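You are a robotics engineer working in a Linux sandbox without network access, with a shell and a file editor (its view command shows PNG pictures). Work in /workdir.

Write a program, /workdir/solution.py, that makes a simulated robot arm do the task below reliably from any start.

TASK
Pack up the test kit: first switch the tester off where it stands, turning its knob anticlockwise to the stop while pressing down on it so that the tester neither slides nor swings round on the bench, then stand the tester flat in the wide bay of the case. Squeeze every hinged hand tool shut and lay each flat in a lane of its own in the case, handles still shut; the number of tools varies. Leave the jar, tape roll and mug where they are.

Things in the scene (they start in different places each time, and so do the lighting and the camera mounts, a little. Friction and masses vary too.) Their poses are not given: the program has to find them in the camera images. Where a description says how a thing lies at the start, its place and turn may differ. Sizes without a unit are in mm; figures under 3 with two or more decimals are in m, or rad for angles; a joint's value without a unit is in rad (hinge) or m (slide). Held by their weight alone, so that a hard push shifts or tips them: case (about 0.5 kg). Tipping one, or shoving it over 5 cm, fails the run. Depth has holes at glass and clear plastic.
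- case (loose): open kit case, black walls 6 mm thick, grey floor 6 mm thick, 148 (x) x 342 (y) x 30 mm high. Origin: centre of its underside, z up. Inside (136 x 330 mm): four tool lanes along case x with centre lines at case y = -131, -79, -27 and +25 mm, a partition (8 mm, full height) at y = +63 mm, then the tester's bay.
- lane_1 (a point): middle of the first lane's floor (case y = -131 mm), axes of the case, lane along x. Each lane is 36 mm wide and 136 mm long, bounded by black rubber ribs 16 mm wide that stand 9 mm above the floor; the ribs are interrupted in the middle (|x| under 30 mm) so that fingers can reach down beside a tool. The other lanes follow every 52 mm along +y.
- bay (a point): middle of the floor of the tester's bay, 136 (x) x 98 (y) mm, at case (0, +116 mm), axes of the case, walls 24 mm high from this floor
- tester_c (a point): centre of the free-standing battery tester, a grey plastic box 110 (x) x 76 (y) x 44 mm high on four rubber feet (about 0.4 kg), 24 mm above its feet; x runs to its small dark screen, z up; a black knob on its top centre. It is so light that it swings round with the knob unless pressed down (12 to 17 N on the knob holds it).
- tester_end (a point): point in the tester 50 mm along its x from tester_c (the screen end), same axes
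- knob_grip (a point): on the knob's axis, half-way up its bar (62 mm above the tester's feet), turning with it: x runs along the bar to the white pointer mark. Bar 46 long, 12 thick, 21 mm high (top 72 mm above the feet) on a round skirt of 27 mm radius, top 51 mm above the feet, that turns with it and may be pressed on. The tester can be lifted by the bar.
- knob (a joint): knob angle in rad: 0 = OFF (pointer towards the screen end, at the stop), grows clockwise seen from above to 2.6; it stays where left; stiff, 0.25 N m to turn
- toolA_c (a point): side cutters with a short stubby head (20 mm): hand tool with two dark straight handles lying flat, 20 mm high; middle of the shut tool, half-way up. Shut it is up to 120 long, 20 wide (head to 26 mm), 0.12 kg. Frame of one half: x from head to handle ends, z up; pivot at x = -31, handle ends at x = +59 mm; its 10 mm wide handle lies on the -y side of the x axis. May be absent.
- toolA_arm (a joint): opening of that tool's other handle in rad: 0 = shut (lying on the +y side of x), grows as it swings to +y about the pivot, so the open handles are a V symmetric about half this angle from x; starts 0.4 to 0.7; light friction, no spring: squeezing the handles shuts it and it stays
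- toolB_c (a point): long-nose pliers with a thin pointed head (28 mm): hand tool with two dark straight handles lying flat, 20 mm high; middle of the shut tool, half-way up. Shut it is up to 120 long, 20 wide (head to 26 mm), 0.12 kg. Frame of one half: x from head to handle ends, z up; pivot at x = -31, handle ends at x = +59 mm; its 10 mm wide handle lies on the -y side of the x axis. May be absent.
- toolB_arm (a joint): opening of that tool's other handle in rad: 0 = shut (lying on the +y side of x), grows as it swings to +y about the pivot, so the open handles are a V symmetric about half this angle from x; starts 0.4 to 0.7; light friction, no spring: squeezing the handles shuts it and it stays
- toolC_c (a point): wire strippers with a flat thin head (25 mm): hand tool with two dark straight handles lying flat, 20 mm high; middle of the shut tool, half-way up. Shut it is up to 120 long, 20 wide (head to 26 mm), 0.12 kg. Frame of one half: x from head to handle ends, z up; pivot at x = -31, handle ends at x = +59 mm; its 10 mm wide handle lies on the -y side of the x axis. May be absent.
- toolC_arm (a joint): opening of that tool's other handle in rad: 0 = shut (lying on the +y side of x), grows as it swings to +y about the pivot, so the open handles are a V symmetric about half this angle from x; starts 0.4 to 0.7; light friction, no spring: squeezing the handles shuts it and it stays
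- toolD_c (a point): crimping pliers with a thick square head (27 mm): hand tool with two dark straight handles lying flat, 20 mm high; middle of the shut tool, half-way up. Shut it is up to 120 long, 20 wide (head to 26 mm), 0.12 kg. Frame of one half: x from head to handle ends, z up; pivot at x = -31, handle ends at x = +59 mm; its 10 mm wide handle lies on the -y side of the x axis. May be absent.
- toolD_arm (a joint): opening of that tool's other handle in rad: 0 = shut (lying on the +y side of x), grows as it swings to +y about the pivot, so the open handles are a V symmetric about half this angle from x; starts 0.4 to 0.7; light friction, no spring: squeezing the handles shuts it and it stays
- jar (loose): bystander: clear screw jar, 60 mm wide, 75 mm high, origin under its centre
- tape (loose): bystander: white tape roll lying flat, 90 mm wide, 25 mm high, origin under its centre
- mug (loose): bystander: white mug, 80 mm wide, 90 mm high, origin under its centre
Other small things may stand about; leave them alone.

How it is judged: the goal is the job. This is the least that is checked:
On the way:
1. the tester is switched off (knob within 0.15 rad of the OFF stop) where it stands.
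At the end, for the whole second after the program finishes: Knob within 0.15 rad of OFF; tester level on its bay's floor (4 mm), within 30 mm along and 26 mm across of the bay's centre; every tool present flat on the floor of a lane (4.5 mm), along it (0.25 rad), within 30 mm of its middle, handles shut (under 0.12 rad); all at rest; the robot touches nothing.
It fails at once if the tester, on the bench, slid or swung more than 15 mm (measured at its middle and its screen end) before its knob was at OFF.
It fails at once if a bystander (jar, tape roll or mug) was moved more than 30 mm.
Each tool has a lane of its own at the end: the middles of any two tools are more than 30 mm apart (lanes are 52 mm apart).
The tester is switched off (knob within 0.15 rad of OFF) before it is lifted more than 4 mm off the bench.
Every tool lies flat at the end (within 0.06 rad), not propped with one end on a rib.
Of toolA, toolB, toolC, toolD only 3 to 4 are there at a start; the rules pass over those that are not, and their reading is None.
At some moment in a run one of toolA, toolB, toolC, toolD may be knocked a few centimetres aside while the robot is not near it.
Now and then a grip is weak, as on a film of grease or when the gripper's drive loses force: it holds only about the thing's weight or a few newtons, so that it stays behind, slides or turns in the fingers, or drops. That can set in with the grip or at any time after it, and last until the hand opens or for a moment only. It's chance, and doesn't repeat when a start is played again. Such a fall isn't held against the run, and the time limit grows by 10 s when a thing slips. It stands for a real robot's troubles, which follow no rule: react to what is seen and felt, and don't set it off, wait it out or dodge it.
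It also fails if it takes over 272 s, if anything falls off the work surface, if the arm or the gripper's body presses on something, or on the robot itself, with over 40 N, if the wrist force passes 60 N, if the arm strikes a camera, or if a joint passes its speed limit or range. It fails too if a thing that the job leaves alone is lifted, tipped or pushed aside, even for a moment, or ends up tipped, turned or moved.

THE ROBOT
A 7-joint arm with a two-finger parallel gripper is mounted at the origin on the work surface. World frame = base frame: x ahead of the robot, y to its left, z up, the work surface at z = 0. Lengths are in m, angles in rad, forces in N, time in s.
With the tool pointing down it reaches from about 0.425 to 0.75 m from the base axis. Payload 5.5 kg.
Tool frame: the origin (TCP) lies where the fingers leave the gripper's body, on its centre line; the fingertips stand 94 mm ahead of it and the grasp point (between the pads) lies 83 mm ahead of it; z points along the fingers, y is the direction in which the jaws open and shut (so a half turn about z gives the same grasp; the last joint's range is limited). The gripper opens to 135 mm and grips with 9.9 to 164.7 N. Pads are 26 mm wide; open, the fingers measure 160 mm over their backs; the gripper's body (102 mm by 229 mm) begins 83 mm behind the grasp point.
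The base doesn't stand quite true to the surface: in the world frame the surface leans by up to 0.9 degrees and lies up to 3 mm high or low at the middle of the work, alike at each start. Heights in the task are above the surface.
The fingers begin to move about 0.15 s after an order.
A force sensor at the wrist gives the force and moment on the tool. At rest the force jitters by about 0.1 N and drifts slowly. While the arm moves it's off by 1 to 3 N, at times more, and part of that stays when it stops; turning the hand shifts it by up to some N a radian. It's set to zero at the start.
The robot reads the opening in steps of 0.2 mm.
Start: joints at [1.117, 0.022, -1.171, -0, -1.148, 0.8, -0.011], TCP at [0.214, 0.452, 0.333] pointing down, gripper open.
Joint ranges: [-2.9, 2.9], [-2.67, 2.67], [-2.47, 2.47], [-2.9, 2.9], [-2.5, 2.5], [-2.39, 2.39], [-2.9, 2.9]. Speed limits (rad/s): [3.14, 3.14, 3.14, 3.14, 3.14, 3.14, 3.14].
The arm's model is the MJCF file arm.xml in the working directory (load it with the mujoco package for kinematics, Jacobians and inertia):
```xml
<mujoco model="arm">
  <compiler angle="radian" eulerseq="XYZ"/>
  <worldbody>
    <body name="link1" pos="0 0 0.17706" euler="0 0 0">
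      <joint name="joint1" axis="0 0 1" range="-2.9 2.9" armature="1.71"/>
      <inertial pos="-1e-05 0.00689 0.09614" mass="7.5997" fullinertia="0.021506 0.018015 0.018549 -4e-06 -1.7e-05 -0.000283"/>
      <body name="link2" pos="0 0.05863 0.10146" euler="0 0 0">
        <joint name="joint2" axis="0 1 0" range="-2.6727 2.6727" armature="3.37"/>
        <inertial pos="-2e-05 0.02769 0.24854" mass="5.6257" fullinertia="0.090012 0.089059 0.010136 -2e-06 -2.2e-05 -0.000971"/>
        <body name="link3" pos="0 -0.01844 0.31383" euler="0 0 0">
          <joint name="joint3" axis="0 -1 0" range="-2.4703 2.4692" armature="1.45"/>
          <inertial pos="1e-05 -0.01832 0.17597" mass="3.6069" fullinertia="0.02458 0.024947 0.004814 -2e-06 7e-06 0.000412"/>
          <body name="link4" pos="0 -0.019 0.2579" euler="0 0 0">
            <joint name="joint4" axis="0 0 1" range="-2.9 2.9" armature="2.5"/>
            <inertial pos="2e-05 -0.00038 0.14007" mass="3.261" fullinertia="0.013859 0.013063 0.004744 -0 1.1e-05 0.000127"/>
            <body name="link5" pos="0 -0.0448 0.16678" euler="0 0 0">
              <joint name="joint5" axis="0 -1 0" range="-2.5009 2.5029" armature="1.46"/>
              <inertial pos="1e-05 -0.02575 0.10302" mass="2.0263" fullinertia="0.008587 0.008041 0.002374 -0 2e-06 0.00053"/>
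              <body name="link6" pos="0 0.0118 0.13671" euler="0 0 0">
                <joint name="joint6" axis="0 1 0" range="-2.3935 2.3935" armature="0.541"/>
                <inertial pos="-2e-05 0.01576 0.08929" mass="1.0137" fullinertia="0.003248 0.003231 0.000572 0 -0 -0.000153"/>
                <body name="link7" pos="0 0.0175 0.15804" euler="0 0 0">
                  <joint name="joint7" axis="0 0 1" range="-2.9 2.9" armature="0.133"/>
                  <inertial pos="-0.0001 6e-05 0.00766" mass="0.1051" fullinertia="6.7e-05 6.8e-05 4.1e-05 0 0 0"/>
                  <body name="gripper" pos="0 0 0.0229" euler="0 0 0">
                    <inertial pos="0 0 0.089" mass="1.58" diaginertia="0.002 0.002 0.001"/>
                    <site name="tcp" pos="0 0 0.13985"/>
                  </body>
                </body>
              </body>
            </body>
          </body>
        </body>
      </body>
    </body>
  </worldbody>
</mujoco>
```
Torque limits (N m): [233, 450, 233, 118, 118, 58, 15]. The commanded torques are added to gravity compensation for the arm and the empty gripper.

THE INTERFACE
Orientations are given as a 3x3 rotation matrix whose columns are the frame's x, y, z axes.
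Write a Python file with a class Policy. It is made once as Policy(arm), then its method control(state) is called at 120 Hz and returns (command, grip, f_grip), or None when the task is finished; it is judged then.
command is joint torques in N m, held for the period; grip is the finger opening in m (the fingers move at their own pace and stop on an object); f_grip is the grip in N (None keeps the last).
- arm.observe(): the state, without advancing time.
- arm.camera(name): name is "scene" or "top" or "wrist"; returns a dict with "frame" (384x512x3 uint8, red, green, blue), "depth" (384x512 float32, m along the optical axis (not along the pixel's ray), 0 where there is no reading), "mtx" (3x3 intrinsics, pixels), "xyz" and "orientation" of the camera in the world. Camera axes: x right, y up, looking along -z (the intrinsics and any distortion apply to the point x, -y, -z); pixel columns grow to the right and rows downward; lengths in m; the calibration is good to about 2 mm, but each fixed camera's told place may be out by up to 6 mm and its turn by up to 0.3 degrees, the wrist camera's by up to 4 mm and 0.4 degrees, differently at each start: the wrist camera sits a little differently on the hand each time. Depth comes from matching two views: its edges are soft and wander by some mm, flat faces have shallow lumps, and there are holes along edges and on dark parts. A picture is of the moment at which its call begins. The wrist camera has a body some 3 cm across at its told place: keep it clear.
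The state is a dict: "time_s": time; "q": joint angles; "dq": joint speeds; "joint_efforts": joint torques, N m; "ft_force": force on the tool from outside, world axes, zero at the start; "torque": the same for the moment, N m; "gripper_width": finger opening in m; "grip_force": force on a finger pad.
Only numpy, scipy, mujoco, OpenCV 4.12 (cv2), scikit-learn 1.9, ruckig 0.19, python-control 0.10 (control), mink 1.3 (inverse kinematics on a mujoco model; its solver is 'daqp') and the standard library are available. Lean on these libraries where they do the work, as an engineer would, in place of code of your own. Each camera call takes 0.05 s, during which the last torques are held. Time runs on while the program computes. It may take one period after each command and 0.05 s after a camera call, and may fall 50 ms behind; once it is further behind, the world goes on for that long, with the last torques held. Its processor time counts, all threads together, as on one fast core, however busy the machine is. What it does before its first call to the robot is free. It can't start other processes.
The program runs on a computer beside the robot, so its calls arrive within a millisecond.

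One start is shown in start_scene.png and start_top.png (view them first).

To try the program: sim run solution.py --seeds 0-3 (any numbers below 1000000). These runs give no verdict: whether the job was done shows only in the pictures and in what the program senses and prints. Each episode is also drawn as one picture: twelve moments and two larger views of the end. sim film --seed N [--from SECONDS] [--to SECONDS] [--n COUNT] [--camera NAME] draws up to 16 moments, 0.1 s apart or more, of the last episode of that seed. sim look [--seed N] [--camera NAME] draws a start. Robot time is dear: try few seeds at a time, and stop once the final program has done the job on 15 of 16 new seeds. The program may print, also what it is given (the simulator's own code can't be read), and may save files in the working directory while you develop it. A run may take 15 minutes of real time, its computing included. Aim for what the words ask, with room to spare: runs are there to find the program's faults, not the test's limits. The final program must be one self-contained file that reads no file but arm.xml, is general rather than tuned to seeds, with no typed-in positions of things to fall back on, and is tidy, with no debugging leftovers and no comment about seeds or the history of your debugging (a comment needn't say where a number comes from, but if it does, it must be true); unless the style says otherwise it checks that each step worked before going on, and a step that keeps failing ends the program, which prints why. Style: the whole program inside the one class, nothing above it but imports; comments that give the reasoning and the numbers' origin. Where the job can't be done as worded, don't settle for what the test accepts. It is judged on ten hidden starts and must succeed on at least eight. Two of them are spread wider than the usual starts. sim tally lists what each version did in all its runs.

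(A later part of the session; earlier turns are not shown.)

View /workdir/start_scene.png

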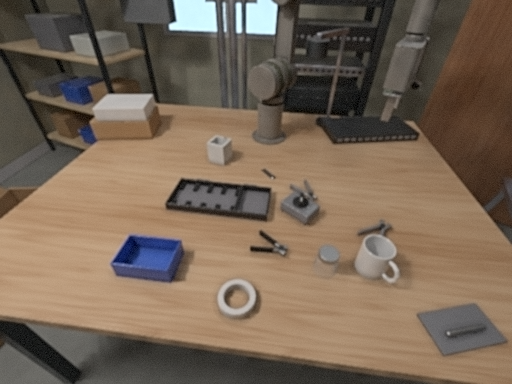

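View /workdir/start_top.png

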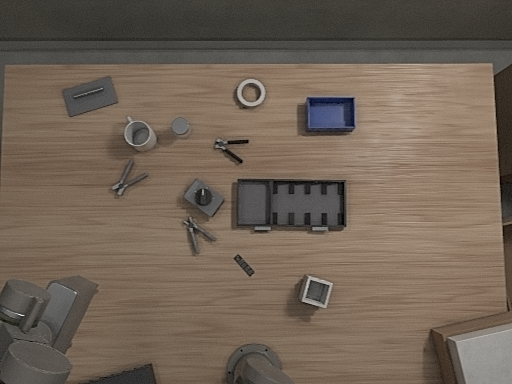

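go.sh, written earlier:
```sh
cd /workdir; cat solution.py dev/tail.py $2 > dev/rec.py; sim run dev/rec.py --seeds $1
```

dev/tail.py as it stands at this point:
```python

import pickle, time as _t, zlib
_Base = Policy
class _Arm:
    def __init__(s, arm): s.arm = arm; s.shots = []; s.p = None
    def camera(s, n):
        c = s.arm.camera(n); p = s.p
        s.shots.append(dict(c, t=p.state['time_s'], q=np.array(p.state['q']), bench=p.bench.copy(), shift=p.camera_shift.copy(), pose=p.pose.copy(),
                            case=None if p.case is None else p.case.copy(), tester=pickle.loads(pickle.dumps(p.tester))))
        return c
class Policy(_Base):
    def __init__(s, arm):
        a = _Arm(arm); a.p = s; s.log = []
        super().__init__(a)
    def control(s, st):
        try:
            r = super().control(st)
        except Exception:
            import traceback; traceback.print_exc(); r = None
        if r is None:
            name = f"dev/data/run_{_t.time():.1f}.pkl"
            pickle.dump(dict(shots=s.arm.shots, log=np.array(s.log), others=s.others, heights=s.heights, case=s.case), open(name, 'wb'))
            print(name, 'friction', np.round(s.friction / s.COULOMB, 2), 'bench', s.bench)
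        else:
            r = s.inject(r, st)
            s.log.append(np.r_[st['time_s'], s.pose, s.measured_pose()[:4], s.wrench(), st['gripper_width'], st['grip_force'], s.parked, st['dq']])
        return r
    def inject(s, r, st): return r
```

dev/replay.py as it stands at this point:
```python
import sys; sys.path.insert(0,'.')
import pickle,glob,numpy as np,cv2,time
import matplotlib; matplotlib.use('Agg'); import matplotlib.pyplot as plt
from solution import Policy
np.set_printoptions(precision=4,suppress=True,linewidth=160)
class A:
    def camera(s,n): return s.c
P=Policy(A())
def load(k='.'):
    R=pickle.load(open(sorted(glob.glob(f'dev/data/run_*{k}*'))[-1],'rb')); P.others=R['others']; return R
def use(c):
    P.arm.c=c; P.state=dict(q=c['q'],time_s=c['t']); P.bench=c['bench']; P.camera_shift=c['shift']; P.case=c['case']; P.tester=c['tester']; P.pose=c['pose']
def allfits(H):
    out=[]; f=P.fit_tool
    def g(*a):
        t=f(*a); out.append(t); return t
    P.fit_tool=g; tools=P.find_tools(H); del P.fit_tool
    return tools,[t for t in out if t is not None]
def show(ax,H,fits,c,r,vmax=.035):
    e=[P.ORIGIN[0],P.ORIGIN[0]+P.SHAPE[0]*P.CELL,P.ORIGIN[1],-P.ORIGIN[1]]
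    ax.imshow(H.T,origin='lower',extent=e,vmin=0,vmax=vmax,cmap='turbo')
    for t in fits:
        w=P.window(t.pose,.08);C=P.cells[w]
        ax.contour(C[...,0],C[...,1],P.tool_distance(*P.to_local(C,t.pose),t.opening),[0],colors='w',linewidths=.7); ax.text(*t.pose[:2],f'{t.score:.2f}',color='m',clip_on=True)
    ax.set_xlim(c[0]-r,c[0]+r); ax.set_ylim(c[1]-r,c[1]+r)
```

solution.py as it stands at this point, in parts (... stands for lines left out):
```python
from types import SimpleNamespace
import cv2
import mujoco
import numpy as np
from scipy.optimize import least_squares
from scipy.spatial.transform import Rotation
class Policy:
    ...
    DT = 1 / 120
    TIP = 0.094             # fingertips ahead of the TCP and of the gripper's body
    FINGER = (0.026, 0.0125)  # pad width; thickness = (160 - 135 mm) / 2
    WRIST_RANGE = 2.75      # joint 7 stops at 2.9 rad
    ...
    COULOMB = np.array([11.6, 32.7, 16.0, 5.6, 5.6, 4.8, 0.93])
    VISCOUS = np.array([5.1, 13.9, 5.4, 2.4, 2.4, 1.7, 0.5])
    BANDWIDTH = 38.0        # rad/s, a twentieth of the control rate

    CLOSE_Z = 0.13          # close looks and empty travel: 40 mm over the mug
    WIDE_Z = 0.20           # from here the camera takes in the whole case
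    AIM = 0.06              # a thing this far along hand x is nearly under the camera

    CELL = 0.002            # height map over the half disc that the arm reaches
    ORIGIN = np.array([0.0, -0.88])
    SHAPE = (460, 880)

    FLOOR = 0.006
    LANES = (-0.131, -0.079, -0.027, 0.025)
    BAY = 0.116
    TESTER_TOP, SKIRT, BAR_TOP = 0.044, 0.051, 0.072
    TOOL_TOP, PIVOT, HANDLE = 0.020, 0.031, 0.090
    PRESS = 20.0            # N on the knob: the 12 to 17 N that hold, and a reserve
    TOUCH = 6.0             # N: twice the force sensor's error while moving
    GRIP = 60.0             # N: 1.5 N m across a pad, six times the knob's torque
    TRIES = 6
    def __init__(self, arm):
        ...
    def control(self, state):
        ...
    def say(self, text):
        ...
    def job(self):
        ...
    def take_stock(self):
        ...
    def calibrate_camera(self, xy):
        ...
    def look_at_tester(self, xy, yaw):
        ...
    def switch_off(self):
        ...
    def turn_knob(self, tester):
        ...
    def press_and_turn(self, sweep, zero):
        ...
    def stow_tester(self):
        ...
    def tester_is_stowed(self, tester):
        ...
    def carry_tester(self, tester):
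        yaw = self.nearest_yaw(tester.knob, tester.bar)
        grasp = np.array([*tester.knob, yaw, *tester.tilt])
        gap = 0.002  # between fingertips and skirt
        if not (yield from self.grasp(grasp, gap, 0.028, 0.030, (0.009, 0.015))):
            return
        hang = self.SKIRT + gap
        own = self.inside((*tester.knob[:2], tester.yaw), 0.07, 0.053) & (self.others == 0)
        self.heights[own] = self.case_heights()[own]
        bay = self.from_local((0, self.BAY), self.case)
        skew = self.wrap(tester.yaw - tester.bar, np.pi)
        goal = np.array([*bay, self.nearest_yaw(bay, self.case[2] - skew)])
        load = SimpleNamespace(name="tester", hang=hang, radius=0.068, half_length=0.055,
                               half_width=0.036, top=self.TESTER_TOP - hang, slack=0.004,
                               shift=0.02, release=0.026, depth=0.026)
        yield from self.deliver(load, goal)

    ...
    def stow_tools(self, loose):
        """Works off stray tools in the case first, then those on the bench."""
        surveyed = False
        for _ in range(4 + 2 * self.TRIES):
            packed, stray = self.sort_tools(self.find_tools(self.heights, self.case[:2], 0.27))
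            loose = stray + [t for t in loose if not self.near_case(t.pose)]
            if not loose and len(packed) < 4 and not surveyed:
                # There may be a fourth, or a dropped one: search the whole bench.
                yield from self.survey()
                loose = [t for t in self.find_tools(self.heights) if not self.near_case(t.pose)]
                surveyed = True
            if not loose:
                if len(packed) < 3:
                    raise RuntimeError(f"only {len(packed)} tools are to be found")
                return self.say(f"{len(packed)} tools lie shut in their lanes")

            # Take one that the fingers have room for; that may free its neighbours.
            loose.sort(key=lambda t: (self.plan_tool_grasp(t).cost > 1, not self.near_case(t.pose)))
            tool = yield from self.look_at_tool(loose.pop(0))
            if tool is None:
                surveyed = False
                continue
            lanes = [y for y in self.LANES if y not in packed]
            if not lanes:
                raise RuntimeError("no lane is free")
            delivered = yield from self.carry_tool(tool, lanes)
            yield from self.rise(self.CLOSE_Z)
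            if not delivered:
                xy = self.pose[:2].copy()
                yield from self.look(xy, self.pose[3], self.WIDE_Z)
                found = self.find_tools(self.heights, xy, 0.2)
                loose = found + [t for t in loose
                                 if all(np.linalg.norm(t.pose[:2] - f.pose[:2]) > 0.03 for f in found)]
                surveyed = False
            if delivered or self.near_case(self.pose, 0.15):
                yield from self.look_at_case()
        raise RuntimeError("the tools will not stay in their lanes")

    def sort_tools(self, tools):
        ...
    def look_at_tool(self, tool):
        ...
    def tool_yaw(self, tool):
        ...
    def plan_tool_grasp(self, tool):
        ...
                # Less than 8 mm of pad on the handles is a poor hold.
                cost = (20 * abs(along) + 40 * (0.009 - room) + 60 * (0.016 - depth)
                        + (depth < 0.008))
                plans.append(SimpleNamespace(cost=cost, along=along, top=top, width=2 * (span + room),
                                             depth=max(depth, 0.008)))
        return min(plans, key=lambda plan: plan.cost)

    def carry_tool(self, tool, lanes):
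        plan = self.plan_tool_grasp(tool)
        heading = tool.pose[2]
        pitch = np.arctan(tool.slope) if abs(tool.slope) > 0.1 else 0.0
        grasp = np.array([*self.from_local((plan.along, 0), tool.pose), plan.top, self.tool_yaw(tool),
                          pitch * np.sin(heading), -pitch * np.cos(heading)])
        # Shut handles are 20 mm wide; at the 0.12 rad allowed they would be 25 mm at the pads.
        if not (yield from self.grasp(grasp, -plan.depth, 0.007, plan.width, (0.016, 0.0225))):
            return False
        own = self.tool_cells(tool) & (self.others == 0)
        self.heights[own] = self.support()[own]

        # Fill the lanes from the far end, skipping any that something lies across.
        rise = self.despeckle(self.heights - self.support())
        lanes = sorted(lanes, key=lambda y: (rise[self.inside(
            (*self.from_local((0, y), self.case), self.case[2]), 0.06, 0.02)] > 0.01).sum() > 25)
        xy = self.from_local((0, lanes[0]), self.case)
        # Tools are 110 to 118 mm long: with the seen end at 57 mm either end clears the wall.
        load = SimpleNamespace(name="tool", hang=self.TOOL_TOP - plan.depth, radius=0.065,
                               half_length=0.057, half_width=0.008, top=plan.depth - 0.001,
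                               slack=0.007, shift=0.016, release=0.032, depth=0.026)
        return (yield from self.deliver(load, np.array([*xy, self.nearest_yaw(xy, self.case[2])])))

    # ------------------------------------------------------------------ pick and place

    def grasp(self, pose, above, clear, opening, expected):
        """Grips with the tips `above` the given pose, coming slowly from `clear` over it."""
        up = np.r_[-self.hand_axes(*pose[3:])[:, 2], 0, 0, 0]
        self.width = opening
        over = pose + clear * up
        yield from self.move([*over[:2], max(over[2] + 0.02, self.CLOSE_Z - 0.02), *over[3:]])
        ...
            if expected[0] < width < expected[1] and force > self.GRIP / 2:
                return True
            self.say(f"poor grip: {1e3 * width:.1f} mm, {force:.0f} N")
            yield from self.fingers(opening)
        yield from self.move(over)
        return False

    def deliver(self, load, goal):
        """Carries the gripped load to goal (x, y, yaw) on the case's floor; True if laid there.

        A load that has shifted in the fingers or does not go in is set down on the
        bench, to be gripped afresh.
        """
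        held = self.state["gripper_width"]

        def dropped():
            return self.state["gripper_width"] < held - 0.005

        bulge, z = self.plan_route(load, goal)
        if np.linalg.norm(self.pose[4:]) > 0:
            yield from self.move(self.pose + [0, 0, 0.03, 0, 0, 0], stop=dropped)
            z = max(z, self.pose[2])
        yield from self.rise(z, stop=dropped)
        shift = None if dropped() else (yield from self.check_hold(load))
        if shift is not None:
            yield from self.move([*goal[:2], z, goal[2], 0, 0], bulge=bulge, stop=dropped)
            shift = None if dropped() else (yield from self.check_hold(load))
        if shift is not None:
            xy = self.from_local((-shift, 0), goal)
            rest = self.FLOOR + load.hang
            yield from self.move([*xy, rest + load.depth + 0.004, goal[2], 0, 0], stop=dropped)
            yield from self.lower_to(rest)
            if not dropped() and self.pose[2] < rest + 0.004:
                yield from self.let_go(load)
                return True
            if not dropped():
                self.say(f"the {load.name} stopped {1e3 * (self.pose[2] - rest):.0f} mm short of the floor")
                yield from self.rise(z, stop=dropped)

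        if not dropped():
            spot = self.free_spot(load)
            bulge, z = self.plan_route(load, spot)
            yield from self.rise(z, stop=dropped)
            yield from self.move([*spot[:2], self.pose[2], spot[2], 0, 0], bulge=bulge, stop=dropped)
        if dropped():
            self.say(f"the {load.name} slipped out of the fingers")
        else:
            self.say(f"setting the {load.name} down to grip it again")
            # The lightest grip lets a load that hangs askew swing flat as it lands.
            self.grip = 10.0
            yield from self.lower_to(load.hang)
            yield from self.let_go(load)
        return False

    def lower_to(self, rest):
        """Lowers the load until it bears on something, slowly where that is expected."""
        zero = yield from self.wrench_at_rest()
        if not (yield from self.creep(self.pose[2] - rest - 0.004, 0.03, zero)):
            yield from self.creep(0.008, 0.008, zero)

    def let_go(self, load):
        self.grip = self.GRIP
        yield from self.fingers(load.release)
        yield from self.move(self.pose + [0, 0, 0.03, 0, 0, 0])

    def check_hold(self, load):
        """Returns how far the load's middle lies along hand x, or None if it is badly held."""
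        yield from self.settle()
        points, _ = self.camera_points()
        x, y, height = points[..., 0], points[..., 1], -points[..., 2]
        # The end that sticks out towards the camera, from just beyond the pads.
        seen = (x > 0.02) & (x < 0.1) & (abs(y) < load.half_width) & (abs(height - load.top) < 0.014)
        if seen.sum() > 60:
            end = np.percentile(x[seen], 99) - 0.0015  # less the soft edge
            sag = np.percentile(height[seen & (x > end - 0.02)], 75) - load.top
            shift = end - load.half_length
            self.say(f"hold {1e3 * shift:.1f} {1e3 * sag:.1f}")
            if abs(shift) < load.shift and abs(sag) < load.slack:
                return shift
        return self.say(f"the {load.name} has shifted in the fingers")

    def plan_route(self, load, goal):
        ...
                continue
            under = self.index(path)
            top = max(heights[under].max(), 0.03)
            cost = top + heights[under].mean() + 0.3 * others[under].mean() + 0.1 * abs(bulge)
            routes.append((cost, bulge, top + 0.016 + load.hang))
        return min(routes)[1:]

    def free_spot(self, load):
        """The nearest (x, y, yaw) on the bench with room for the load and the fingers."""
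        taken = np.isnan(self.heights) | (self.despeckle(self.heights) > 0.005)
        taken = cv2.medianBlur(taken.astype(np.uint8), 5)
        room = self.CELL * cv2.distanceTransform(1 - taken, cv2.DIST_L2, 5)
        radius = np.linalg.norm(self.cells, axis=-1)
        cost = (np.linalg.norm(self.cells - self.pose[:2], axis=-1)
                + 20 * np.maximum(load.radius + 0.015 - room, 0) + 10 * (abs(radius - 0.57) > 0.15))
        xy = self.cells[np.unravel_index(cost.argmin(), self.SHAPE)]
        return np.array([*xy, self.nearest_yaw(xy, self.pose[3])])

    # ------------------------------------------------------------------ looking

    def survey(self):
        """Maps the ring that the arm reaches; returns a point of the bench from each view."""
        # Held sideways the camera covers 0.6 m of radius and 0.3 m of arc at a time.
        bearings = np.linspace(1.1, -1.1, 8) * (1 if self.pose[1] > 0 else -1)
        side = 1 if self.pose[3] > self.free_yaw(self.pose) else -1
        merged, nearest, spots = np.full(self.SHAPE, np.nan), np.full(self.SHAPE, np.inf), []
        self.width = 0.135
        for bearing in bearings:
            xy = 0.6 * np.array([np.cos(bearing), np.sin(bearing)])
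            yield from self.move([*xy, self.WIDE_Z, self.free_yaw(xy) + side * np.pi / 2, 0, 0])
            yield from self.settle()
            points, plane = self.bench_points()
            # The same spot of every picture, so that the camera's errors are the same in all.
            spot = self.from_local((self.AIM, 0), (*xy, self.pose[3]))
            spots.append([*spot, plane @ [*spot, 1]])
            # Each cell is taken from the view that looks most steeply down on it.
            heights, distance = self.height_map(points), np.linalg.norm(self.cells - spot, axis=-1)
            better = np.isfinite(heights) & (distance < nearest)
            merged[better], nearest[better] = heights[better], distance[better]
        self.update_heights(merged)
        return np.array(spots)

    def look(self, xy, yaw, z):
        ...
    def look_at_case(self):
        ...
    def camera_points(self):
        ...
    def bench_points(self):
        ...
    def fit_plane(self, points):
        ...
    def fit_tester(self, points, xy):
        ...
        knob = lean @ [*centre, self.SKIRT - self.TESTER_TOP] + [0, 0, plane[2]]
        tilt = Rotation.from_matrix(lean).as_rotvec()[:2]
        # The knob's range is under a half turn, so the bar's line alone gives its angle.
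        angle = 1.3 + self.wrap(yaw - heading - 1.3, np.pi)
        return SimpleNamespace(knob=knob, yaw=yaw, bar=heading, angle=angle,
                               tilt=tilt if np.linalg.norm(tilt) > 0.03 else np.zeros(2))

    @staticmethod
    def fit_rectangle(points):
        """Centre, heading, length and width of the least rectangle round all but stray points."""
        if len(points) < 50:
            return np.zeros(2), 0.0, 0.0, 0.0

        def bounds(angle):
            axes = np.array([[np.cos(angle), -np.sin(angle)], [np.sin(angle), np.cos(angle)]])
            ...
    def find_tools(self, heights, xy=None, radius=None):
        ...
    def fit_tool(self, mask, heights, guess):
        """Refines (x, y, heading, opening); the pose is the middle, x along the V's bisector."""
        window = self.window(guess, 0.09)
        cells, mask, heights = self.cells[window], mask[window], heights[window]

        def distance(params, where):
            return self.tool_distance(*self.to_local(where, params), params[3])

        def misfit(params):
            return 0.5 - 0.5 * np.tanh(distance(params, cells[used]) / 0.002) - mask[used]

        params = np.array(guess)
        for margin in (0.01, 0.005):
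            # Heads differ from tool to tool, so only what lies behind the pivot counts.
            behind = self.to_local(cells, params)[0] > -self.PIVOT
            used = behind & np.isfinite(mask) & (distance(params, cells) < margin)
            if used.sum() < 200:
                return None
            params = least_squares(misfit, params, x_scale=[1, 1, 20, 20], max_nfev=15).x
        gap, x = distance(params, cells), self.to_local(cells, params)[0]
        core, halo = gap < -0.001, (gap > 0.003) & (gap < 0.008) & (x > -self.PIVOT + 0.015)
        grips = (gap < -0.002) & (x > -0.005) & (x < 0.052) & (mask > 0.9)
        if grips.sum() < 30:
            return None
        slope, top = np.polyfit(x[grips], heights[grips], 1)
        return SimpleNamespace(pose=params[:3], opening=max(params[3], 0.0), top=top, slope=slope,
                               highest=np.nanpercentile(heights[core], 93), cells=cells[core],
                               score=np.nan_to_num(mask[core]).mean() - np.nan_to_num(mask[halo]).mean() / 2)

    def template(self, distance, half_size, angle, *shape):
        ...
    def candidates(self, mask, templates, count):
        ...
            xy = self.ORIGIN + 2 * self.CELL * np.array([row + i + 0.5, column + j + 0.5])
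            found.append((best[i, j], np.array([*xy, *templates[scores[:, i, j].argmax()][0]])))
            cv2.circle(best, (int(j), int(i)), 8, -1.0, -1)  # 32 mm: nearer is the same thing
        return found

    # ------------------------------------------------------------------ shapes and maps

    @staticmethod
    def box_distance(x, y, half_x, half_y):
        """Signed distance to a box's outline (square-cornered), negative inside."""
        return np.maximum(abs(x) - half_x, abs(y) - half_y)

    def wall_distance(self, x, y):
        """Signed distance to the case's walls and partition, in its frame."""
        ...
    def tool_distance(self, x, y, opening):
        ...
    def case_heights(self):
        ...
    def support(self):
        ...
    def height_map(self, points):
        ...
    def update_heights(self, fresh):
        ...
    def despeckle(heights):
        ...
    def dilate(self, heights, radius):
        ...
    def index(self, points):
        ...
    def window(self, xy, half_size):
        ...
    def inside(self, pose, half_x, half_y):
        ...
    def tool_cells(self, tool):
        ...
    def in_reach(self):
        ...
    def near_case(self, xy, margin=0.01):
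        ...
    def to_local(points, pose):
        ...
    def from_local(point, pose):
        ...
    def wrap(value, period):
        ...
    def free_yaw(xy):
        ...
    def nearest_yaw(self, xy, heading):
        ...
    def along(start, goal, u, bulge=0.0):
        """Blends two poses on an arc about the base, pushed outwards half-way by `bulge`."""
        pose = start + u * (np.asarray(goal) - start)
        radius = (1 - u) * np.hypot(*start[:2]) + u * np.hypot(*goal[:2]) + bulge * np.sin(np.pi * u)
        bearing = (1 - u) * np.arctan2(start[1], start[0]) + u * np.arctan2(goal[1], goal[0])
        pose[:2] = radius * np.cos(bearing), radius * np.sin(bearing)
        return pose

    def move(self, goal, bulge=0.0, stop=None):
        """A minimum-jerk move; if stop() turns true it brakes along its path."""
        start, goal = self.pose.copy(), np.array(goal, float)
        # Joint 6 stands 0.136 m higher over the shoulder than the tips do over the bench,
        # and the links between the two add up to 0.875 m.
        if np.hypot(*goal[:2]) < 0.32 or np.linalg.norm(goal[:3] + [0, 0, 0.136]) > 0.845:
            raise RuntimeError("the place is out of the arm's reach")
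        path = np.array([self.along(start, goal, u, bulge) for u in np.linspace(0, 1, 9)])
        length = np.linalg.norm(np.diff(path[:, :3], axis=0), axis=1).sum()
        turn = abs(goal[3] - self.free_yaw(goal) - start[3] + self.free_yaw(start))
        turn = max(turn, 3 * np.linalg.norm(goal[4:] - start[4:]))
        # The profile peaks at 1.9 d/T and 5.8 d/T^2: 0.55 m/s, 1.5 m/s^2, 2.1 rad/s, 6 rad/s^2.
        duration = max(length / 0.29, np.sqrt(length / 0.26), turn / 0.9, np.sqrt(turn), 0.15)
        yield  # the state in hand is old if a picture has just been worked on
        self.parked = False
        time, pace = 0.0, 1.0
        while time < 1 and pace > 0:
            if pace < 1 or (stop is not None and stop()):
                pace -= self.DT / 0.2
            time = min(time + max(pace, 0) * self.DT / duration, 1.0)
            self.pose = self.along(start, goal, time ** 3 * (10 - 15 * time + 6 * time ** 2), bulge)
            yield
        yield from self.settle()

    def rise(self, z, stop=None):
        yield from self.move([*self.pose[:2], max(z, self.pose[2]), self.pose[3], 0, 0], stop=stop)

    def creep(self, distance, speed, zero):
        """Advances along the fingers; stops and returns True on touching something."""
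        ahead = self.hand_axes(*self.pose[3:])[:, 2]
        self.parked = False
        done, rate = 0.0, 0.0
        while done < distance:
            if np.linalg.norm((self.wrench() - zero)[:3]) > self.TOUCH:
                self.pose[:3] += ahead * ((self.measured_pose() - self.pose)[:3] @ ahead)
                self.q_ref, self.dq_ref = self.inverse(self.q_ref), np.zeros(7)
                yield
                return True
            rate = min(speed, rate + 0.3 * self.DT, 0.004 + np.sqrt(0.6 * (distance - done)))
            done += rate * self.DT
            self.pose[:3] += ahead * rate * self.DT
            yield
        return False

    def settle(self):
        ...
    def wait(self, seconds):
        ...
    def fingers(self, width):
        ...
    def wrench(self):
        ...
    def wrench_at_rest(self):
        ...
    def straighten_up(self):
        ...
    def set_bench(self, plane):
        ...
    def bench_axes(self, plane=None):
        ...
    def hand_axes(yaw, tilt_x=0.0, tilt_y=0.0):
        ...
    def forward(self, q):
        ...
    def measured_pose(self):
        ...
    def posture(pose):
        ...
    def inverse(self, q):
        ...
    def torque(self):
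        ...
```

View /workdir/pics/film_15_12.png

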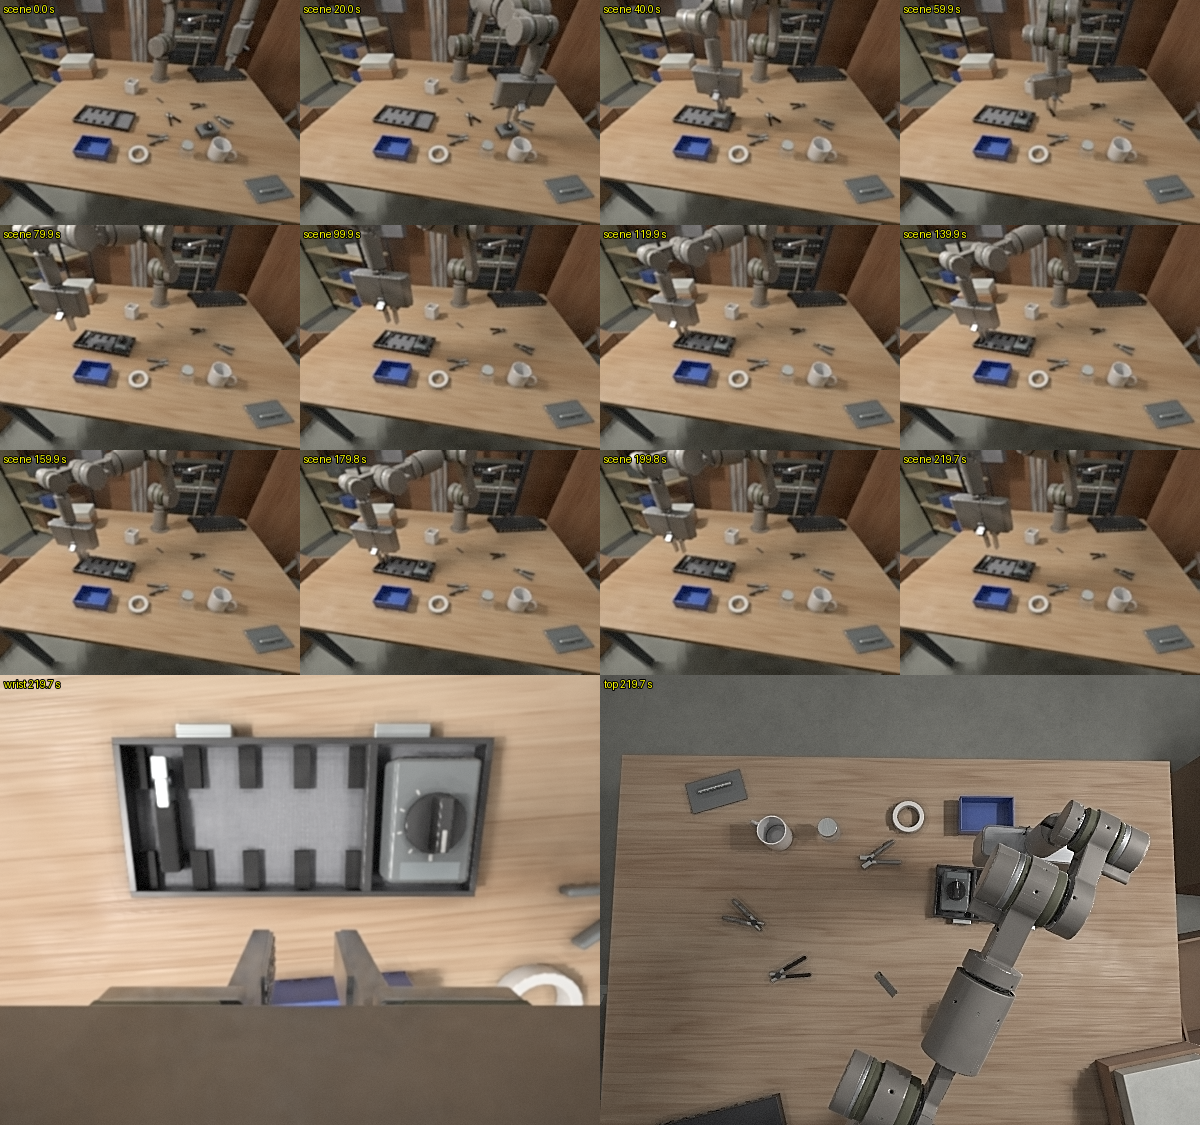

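```bash
cd /workdir; python - <<'EOF'
s=open('solution.py').read()
def rep(a,b):
    global s
    assert s.count(a)==1,a
    s=s.replace(a,b)
rep("""    # ------------------------------------------------------------------ pick and place
""",'''    def roll_over(self, tool):
        """Lays flat a tool that fell on its side: grips it by its ends and turns it on its axis."""
        yaw = self.nearest_yaw(tool.pose, tool.pose[2] + np.pi / 2)
        jaw_axis = self.hand_axes(yaw)[:2, 1]
        axis = np.array([*self.from_local((tool.middle, 0), tool.pose), tool.top - 0.008])

        def hand(lean, lift=0.0):
            # The tool's axis runs 7 mm inside that corner of the pads which is lowest at the start.
            axes = self.hand_axes(yaw, *(lean * jaw_axis))
            return np.array([*(axis + axes @ [0.006, 0, 0.007] + [0, 0, lift]), yaw, *(lean * jaw_axis)])

        # 1.3 rad is well past the half right angle from which it falls onto its next face,
        # and leaves the gripper's body 45 mm over the bench.
        first, last = -0.65, 0.65
        self.width = 0.135
        yield from self.move(hand(0, self.CLOSE_Z - 0.02))
        yield from self.move(hand(first, 0.06))
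        yield from self.move(hand(first, 0.025))
        zero = yield from self.wrench_at_rest()
        if not (yield from self.creep(0.025, 0.03, zero, np.array([0, 0, -1]))):
            self.grip = 20.0  # light, so as not to lever the handles apart
            yield from self.fingers(0.0)
            self.say(f"DBG end grip {self.state['gripper_width']:.4f}")
            yield from self.move(hand(first, 0.015))
            yield from self.move(hand(last, 0.015))
            zero = yield from self.wrench_at_rest()
            yield from self.creep(0.006, 0.02, zero, np.array([0, 0, -1]))
            self.grip = self.GRIP
            yield from self.fingers(0.135)
        yield from self.move(self.pose + [0, 0, 0.05, 0, 0, 0])
        yield from self.move(hand(0, self.CLOSE_Z - 0.02))

    # ------------------------------------------------------------------ pick and place
''')
rep('''    def creep(self, distance, speed, zero):
        """Advances along the fingers; stops and returns True on touching something."""
        ahead = self.hand_axes(*self.pose[3:])[:, 2]
''','''    def creep(self, distance, speed, zero, ahead=None):
        """Advances, by default along the fingers; stops and returns True on touching something."""
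        ahead = self.hand_axes(*self.pose[3:])[:, 2] if ahead is None else ahead
''')
rep("""        return SimpleNamespace(pose=params[:3],""","""        # Its two ends, for a grip from end to end.
        spine = (abs(y) < 0.006) & (abs(x) < 0.066) & (mask > 0.3)
        middle = (x[spine].min() + x[spine].max()) / 2 if spine.any() else 0.0
        return SimpleNamespace(pose=params[:3], middle=middle,""")
rep("gap, x = distance(params, cells), self.to_local(cells, params)[0]","gap, (x, y) = distance(params, cells), self.to_local(cells, params)")
open('solution.py','w').write(s)
EOF
cat > dev/k.py <<'EOF'
from replay import *
from types import SimpleNamespace as N
for r in (.45,.5,.57,.65):
  for hd in (0,.4):
    P.pose=np.array([r,0,.13,np.pi+1.57,0,0]); q=np.array([0,.2,-1.2,0,-.7,1.1,-1.57])
    for _ in range(10): q=P.inverse(q)
    yaw=np.pi*1.5+hd; ja=P.hand_axes(yaw)[:2,1]; Q=[]; low=[]
    for lean in np.r_[np.linspace(0,-.65,30),np.linspace(-.65,.65,60)]:
        P.pose=np.array([r,0,.02,yaw,*(lean*ja)]); 
        for _ in range(5): q=P.inverse(q)
        Q.append(q)
    Q=np.array(Q); print(r,hd,Q[29],Q[-1],'maxrate',abs(np.diff(Q[30:],axis=0)).max()/(1.3/59))
ax=P.hand_axes(yaw,*(-.65*ja)); print('corner z rel axis', [(ax@[.006+s*.013,0,.007])[2] for s in (-1,1)])
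ax=P.hand_axes(yaw,*(.65*ja)); print('corner z rel axis', [(ax@[.006+s*.013,0,.007])[2] for s in (-1,1)])
EOF
python dev/k.py
```

```text
0.45 0 [-0.6221  0.1438 -1.7151  0.5177 -0.843   0.84   -2.2404] [ 0.5893  0.1438 -1.7525 -0.5284 -0.7949  0.84   -0.9097] maxrate 1.2310085003073024
0.45 0.4 [-0.4899  0.4317 -1.3468  0.4102 -1.0313  0.84   -2.4408] [ 0.6694 -0.2117 -2.133  -0.6283 -0.6085  0.84   -1.1485] maxrate 1.3492768538268216
0.5 0 [-0.5591  0.2367 -1.6302  0.5404 -0.6857  0.96   -2.1921] [ 0.5271  0.2367 -1.6689 -0.5506 -0.6368  0.96   -0.9555] maxrate 1.1312464644472575
0.5 0.4 [-0.4507  0.5323 -1.2283  0.4311 -0.9119  0.96   -2.3964] [ 0.5728 -0.1053 -2.0673 -0.6553 -0.4018  0.96   -1.1969] maxrate 1.270340406607384
0.57 0 [-0.4819  0.3838 -1.4859  0.5664 -0.4765  1.128  -2.1307] [ 0.4512  0.3837 -1.5258 -0.576  -0.4271  1.128  -1.0138] maxrate 1.02739307732436
0.57 0.4 [-0.4025  0.6943 -1.0286  0.4581 -0.7574  1.128  -2.3344] [ 0.4596  0.0648 -1.9443 -0.6872 -0.1326  1.128  -1.2506] maxrate 1.33680288497491
0.65 0 [-0.4086  0.5795 -1.2724  0.5888 -0.261   1.32   -2.0621] [ 0.3797  0.5795 -1.3133 -0.5974 -0.2117  1.32   -1.0795] maxrate 1.03234342677473
0.65 0.4 [-0.3571  0.9327 -0.7099  0.4904 -0.6164  1.32   -2.2528] [ 0.3601  0.2808 -1.756  -0.7122  0.1381  1.32   -1.3044] maxrate 1.7370346006504376
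corner z rel axis [np.float64(-0.0013362817496911147), np.float64(-0.01707112829882814)]
corner z rel axis [np.float64(-0.009808891429995668), np.float64(0.005925955119141359)]
```

```bash
cd /workdir; python - <<'EOF'
s=open('solution.py').read()
def rep(a,b):
    global s
    assert s.count(a)==1,a
    s=s.replace(a,b)
def between(a,b,new):
    global s
    i=s.index(a); j=s.index(b,i); s=s[:i]+new+s[j:]
rep("first, last = -0.65, 0.65","first, last = 0.65, -0.65")
between("    def carry_tool(self","    def roll_over",'''    def pick_tool(self, tool):
        """Squeezes the tool shut; returns it as a load, or None if that failed."""
        plan = self.plan_tool_grasp(tool)
        heading = tool.pose[2]
        pitch = np.arctan(tool.slope) if abs(tool.slope) > 0.1 else 0.0
        grasp = np.array([*self.from_local((plan.along, 0), tool.pose), plan.top, self.tool_yaw(tool),
                          pitch * np.sin(heading), -pitch * np.cos(heading)])
        # Shut handles are 20 mm wide; at the 0.12 rad allowed they would be 25 mm at the pads.
        if not (yield from self.grasp(grasp, -plan.depth, 0.007, plan.width, (0.016, 0.0225))):
            return None
        self.erase(self.tool_cells(tool), self.support())
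        # Tools are 110 to 118 mm long: with the seen end at 57 mm either end clears the wall.
        return SimpleNamespace(name="tool", width=self.state["gripper_width"], radius=0.065,
                               hang=self.TOOL_TOP - plan.depth, top=plan.depth - 0.001,
                               half_length=0.057, half_width=0.008, slack=0.007, shift=0.016,
                               release=0.032)

    def pack_tool(self, tool, lanes):
        load = yield from self.pick_tool(tool)
        if load is None:
            return False
        # Fill the lanes from the far end, passing over any that something lies across.
        rise = self.despeckle(self.heights - self.support()) > 0.01
        goals = [(*self.from_local((0, y), self.case), self.case[2]) for y in lanes]
        goal = min(goals, key=lambda lane: rise[self.inside(lane, 0.06, 0.02)].sum() > 25)
        return (yield from self.deliver(load, np.array([*goal[:2], self.nearest_yaw(goal, goal[2])])))

    def right_tool(self, tool):
        """Rolls over a tool that lies on its side, or first takes it to where that can be done.

        The hand has to lean sideways, so the tool must point at the base, with room for
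        the open fingers (80 mm each way) and nothing tall under the leaning hand and camera.
        """
        self.erase(self.tool_cells(tool), self.support())
        spot = self.free_spot(tool.pose, 0.095, 0.21)
        if (np.linalg.norm(spot - tool.pose[:2]) < 0.015
                and abs(self.wrap(tool.pose[2] - self.free_yaw(spot), np.pi)) < 0.3):
            self.say("rolling a tool off its side")
            yield from self.roll_over(tool)
        else:
            load = yield from self.pick_tool(tool)
            if load is not None:
                yield from self.set_down(load, spot, self.nearest_yaw(spot, self.free_yaw(spot)))

''')
rep('''        """Lays flat a tool that fell on its side: grips it by its ends and turns it on its axis."""''','''        """Grips the tool by its two ends and turns it about its long axis."""''')
between("    def deliver(self","    def lower_to",'''    def deliver(self, load, goal):
        """Carries the gripped load to goal (x, y, yaw) on the case's floor; True if laid there.

        A load that has shifted in the fingers or does not go in is set down on the
        bench, to be gripped afresh.
        """
        bulge, z = self.plan_route(load, goal)
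        yield from self.lift(load, z)
        shift = yield from self.check_hold(load)
        if shift is not None:
            yield from self.move([*goal[:2], self.pose[2], goal[2], 0, 0], bulge, load)
            shift = yield from self.check_hold(load)
        if shift is not None:
            rest = self.FLOOR + load.hang
            # Quickly to 6 mm over the walls, from there by feel.
            yield from self.move([*self.from_local((-shift, 0), goal), rest + 0.030, goal[2], 0, 0], load=load)
            yield from self.lower_to(rest, load)
            if not self.dropped(load):
                if self.pose[2] < rest + 0.004:
                    yield from self.let_go(load)
                    return True
                self.say(f"the {load.name} stopped {1e3 * (self.pose[2] - rest):.0f} mm short of the floor")
        spot = self.free_spot(self.pose, load.radius + 0.015, load.radius + 0.03)
        yield from self.set_down(load, spot, self.nearest_yaw(spot, self.pose[3]))
        return False

    def set_down(self, load, spot, yaw):
        if not self.dropped(load):
            self.say(f"setting the {load.name} down on the bench")
            bulge, z = self.plan_route(load, spot)
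            # A load that has swung down may hang 50 mm lower than it should.
            yield from self.lift(load, z + 0.05 * load.askew)
        if not self.dropped(load):
            yield from self.move([*spot, self.pose[2], yaw, 0, 0], bulge, load)
        if not self.dropped(load):
            # The lightest grip lets a load that hangs askew swing flat as it lands.
            self.grip = 10.0 if load.askew else self.GRIP
            yield from self.lower_to(load.hang, load)
        if self.dropped(load):
            self.say(f"the {load.name} slipped out of the fingers")
            self.grip = self.GRIP
        else:
            yield from self.let_go(load)

    def dropped(self, load):
        return self.state["gripper_width"] < load.width - 0.005

    def lift(self, load, z):
        if self.pose[4:].any():  # a load gripped aslant is freed before it is levelled
            yield from self.move(self.pose + [0, 0, 0.03, 0, 0, 0], load=load)
        yield from self.rise(z, load)

''')
between("    def lower_to","    def let_go",'''    def lower_to(self, rest, load):
        """Lowers the load until it bears on something, slowly where that is expected."""
        zero = yield from self.wrench_at_rest()
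        for distance, speed in ((self.pose[2] - rest - 0.004, 0.03), (0.008, 0.008)):
            if (yield from self.creep(distance, speed, zero, load=load)):
                break

''')
rep('''        yield from self.settle()
        points, _ = self.camera_points()
''','''        if self.dropped(load):
            return None
        points, _ = self.camera_points()
''')
rep('''        return self.say(f"the {load.name} has shifted in the fingers")''','''        load.askew = True
        return self.say(f"the {load.name} has shifted in the fingers")''')
rep("release=0.032)","release=0.032, askew=False)")
between("    def free_spot","    # ------------------------------------------------------------------ looking",'''    def free_spot(self, xy, room, headroom):
        """The nearest point at mid reach with `room` to anything and `headroom` to tall things."""
        heights = self.despeckle(self.heights)
        cost = np.linalg.norm(self.cells - xy[:2], axis=-1)
        cost += 20 * np.maximum(abs(np.linalg.norm(self.cells, axis=-1) - 0.55) - 0.08, 0)
        # The survey's sector, for beyond it nothing is known.
        cost += 20 * (abs(np.arctan2(self.cells[..., 1], self.cells[..., 0])) > self.SECTOR)
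        for height, wanted in ((0.0035, room), (0.036, headroom)):
            distance = self.CELL * cv2.distanceTransform((heights < height).astype(np.uint8), cv2.DIST_L2, 5)
            cost += 20 * np.maximum(wanted - distance, 0)
        return self.cells[np.unravel_index(cost.argmin(), self.SHAPE)]

''')
rep("np.linspace(1.1, -1.1, 8)","np.linspace(self.SECTOR, -self.SECTOR, 8)")
rep("""    CELL = 0.002 ""","""    SECTOR = 1.1            # rad each side of straight ahead: out to the start pose

    CELL = 0.002 """)
rep('''    def move(self, goal, bulge=0.0, stop=None):
        """A minimum-jerk move; if stop() turns true it brakes along its path."""''','''    def move(self, goal, bulge=0.0, load=None):
        """A minimum-jerk move; it brakes along its path if the load is dropped."""''')
rep("(stop is not None and stop())","(load is not None and self.dropped(load))")
rep("def rise(self, z, stop=None):","def rise(self, z, load=None):")
rep("self.pose[3], 0, 0], stop=stop)","self.pose[3], 0, 0], load=load)")
rep("def creep(self, distance, speed, zero, ahead=None):","def creep(self, distance, speed, zero, ahead=None, load=None):")
rep("        while done < distance:\n","        while done < distance and not (load is not None and self.dropped(load)):\n")
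between("        own = self.inside((*tester.knob","        bay = ","""        self.erase(self.inside((*tester.knob[:2], tester.yaw), 0.07, 0.053), self.case_heights())
""")
between('        load = SimpleNamespace(name="tester"',"        yield from self.deliver(load, goal)",'''        load = SimpleNamespace(name="tester", width=self.state["gripper_width"], radius=0.068,
                               hang=hang, top=self.TESTER_TOP - hang, half_length=0.055,
                               half_width=0.036, slack=0.004, shift=0.02, release=0.026, askew=False)
''')
rep('''    @staticmethod
    def despeckle''','''    def erase(self, cells, ground):
        """Takes a thing out of the map, leaving the ground it stood on."""
        cells = cells & (self.others == 0)
        self.heights[cells] = ground[cells]

    @staticmethod
    def despeckle''')
rep("delivered = yield from self.carry_tool(tool, lanes)","delivered = yield from (self.right_tool(tool) if tool.on_side else self.pack_tool(tool, lanes))")
rep("middle=middle,","middle=middle, on_side=False,")
open('solution.py','w').write(s)
t=open('dev/tail.py').read()
t=t.replace("s.shots.append(dict(c, t=","s.shots.append(dict(c, frame=cv2.imencode('.jpg', c['frame'])[1], depth=zlib.compress((c['depth']*1e4).clip(0,65000).astype(np.uint16).tobytes(),1), t=").replace("log=np.array(s.log)","log=np.array(s.log,np.float32)")
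open('dev/tail.py','w').write(t)
t=open('dev/replay.py').read()
t=t.replace("    P.arm.c=c;","    if isinstance(c['depth'],bytes): c['depth']=np.frombuffer(__import__('zlib').decompress(c['depth']),np.uint16).reshape(384,512)*1e-4; c['frame']=cv2.imdecode(c['frame'],1)\n    P.arm.c=c;")
open('dev/replay.py','w').write(t)
EOF
cat > dev/roll.py <<'EOF'

def _tools(s, loose):
    for tool in loose:
        tool = yield from s.look_at_tool(tool)
        for k in range(3):
            yield from s.right_tool(tool)
            yield from s.rise(s.CLOSE_Z)
            xy = s.pose[:2].copy()
            yield from s.look(xy, s.pose[3], s.CLOSE_Z)
            tool = min(s.find_tools(s.heights, xy, .1), key=lambda t: np.linalg.norm(t.pose[:2]-xy))
            print('SHOT', len(s.arm.shots)-1, tool.pose, tool.middle)
        yield from s.pack_tool(tool, [s.LANES[getattr(s,'nl',0)]]); s.nl = getattr(s,'nl',0)+1
        yield from s.rise(s.CLOSE_Z)
        yield from s.look(xy, s.nearest_yaw(xy, s.pose[3]), s.WIDE_Z)
Policy.stow_tools = _tools
EOF
bash dev/go.sh 5 dev/roll.py
```

```text
seed 5: ran (34.07 s, 1.43 s of it while the program computed)
  peaks (forces smoothed over 0.04 s; joint_speed as a share of its limit): {'wrist_N': 23.16, 'joint_speed': 0.54}
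  printed:
    Traceback (most recent call last):
      File "/workdir/dev/rec.py", line 1130, in control
        r = super().control(st)
      File "/workdir/dev/rec.py", line 84, in control
        next(self.steps)
        ~~~~^^^^^^^^^^^^
      File "/workdir/dev/rec.py", line 104, in job
        yield from self.stow_tester()
      File "/workdir/dev/rec.py", line 252, in stow_tester
        yield from self.carry_tester(tester)
      File "/workdir/dev/rec.py", line 280, in carry_tester
        yield from self.deliver(load, goal)
      File "/workdir/dev/rec.py", line 495, in deliver
        shift = yield from self.check_hold(load)
                ^^^^^^^^^^^^^^^^^^^^^^^^^^^^^^^^
    TypeError: 'numpy.float64' object is not iterable
       9.8 s  DBG [(0.99, 0.41, 20.1), (0.98, 0.61, 20.2), (0.97, 0.67, 20.2), (0.97, 0.67, 20.2), (0.77, 0.06, 52.0)] next 0.55
       9.8 s  found the case, the tester and 4 tools
      17.3 s  camera corrected by [-2.4 -2.3] mm
      21.4 s  bench height corrected by 2.7 mm
      26.1 s  knob from 0.88 to -0.00 rad; tester slid 0.3 mm and swung 0.000 rad
      32.7 s  hold 0.0 0.8
    dev/data/run_1799219662.6.pkl friction [1.06 1.05 1.17 1.06 1.08 1.07 1.07] bench [-0.00744894 -0.00282326  0.00344713]
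seed 5 drawn, picture: /workdir/pics/film_16_5.png
1 run
```

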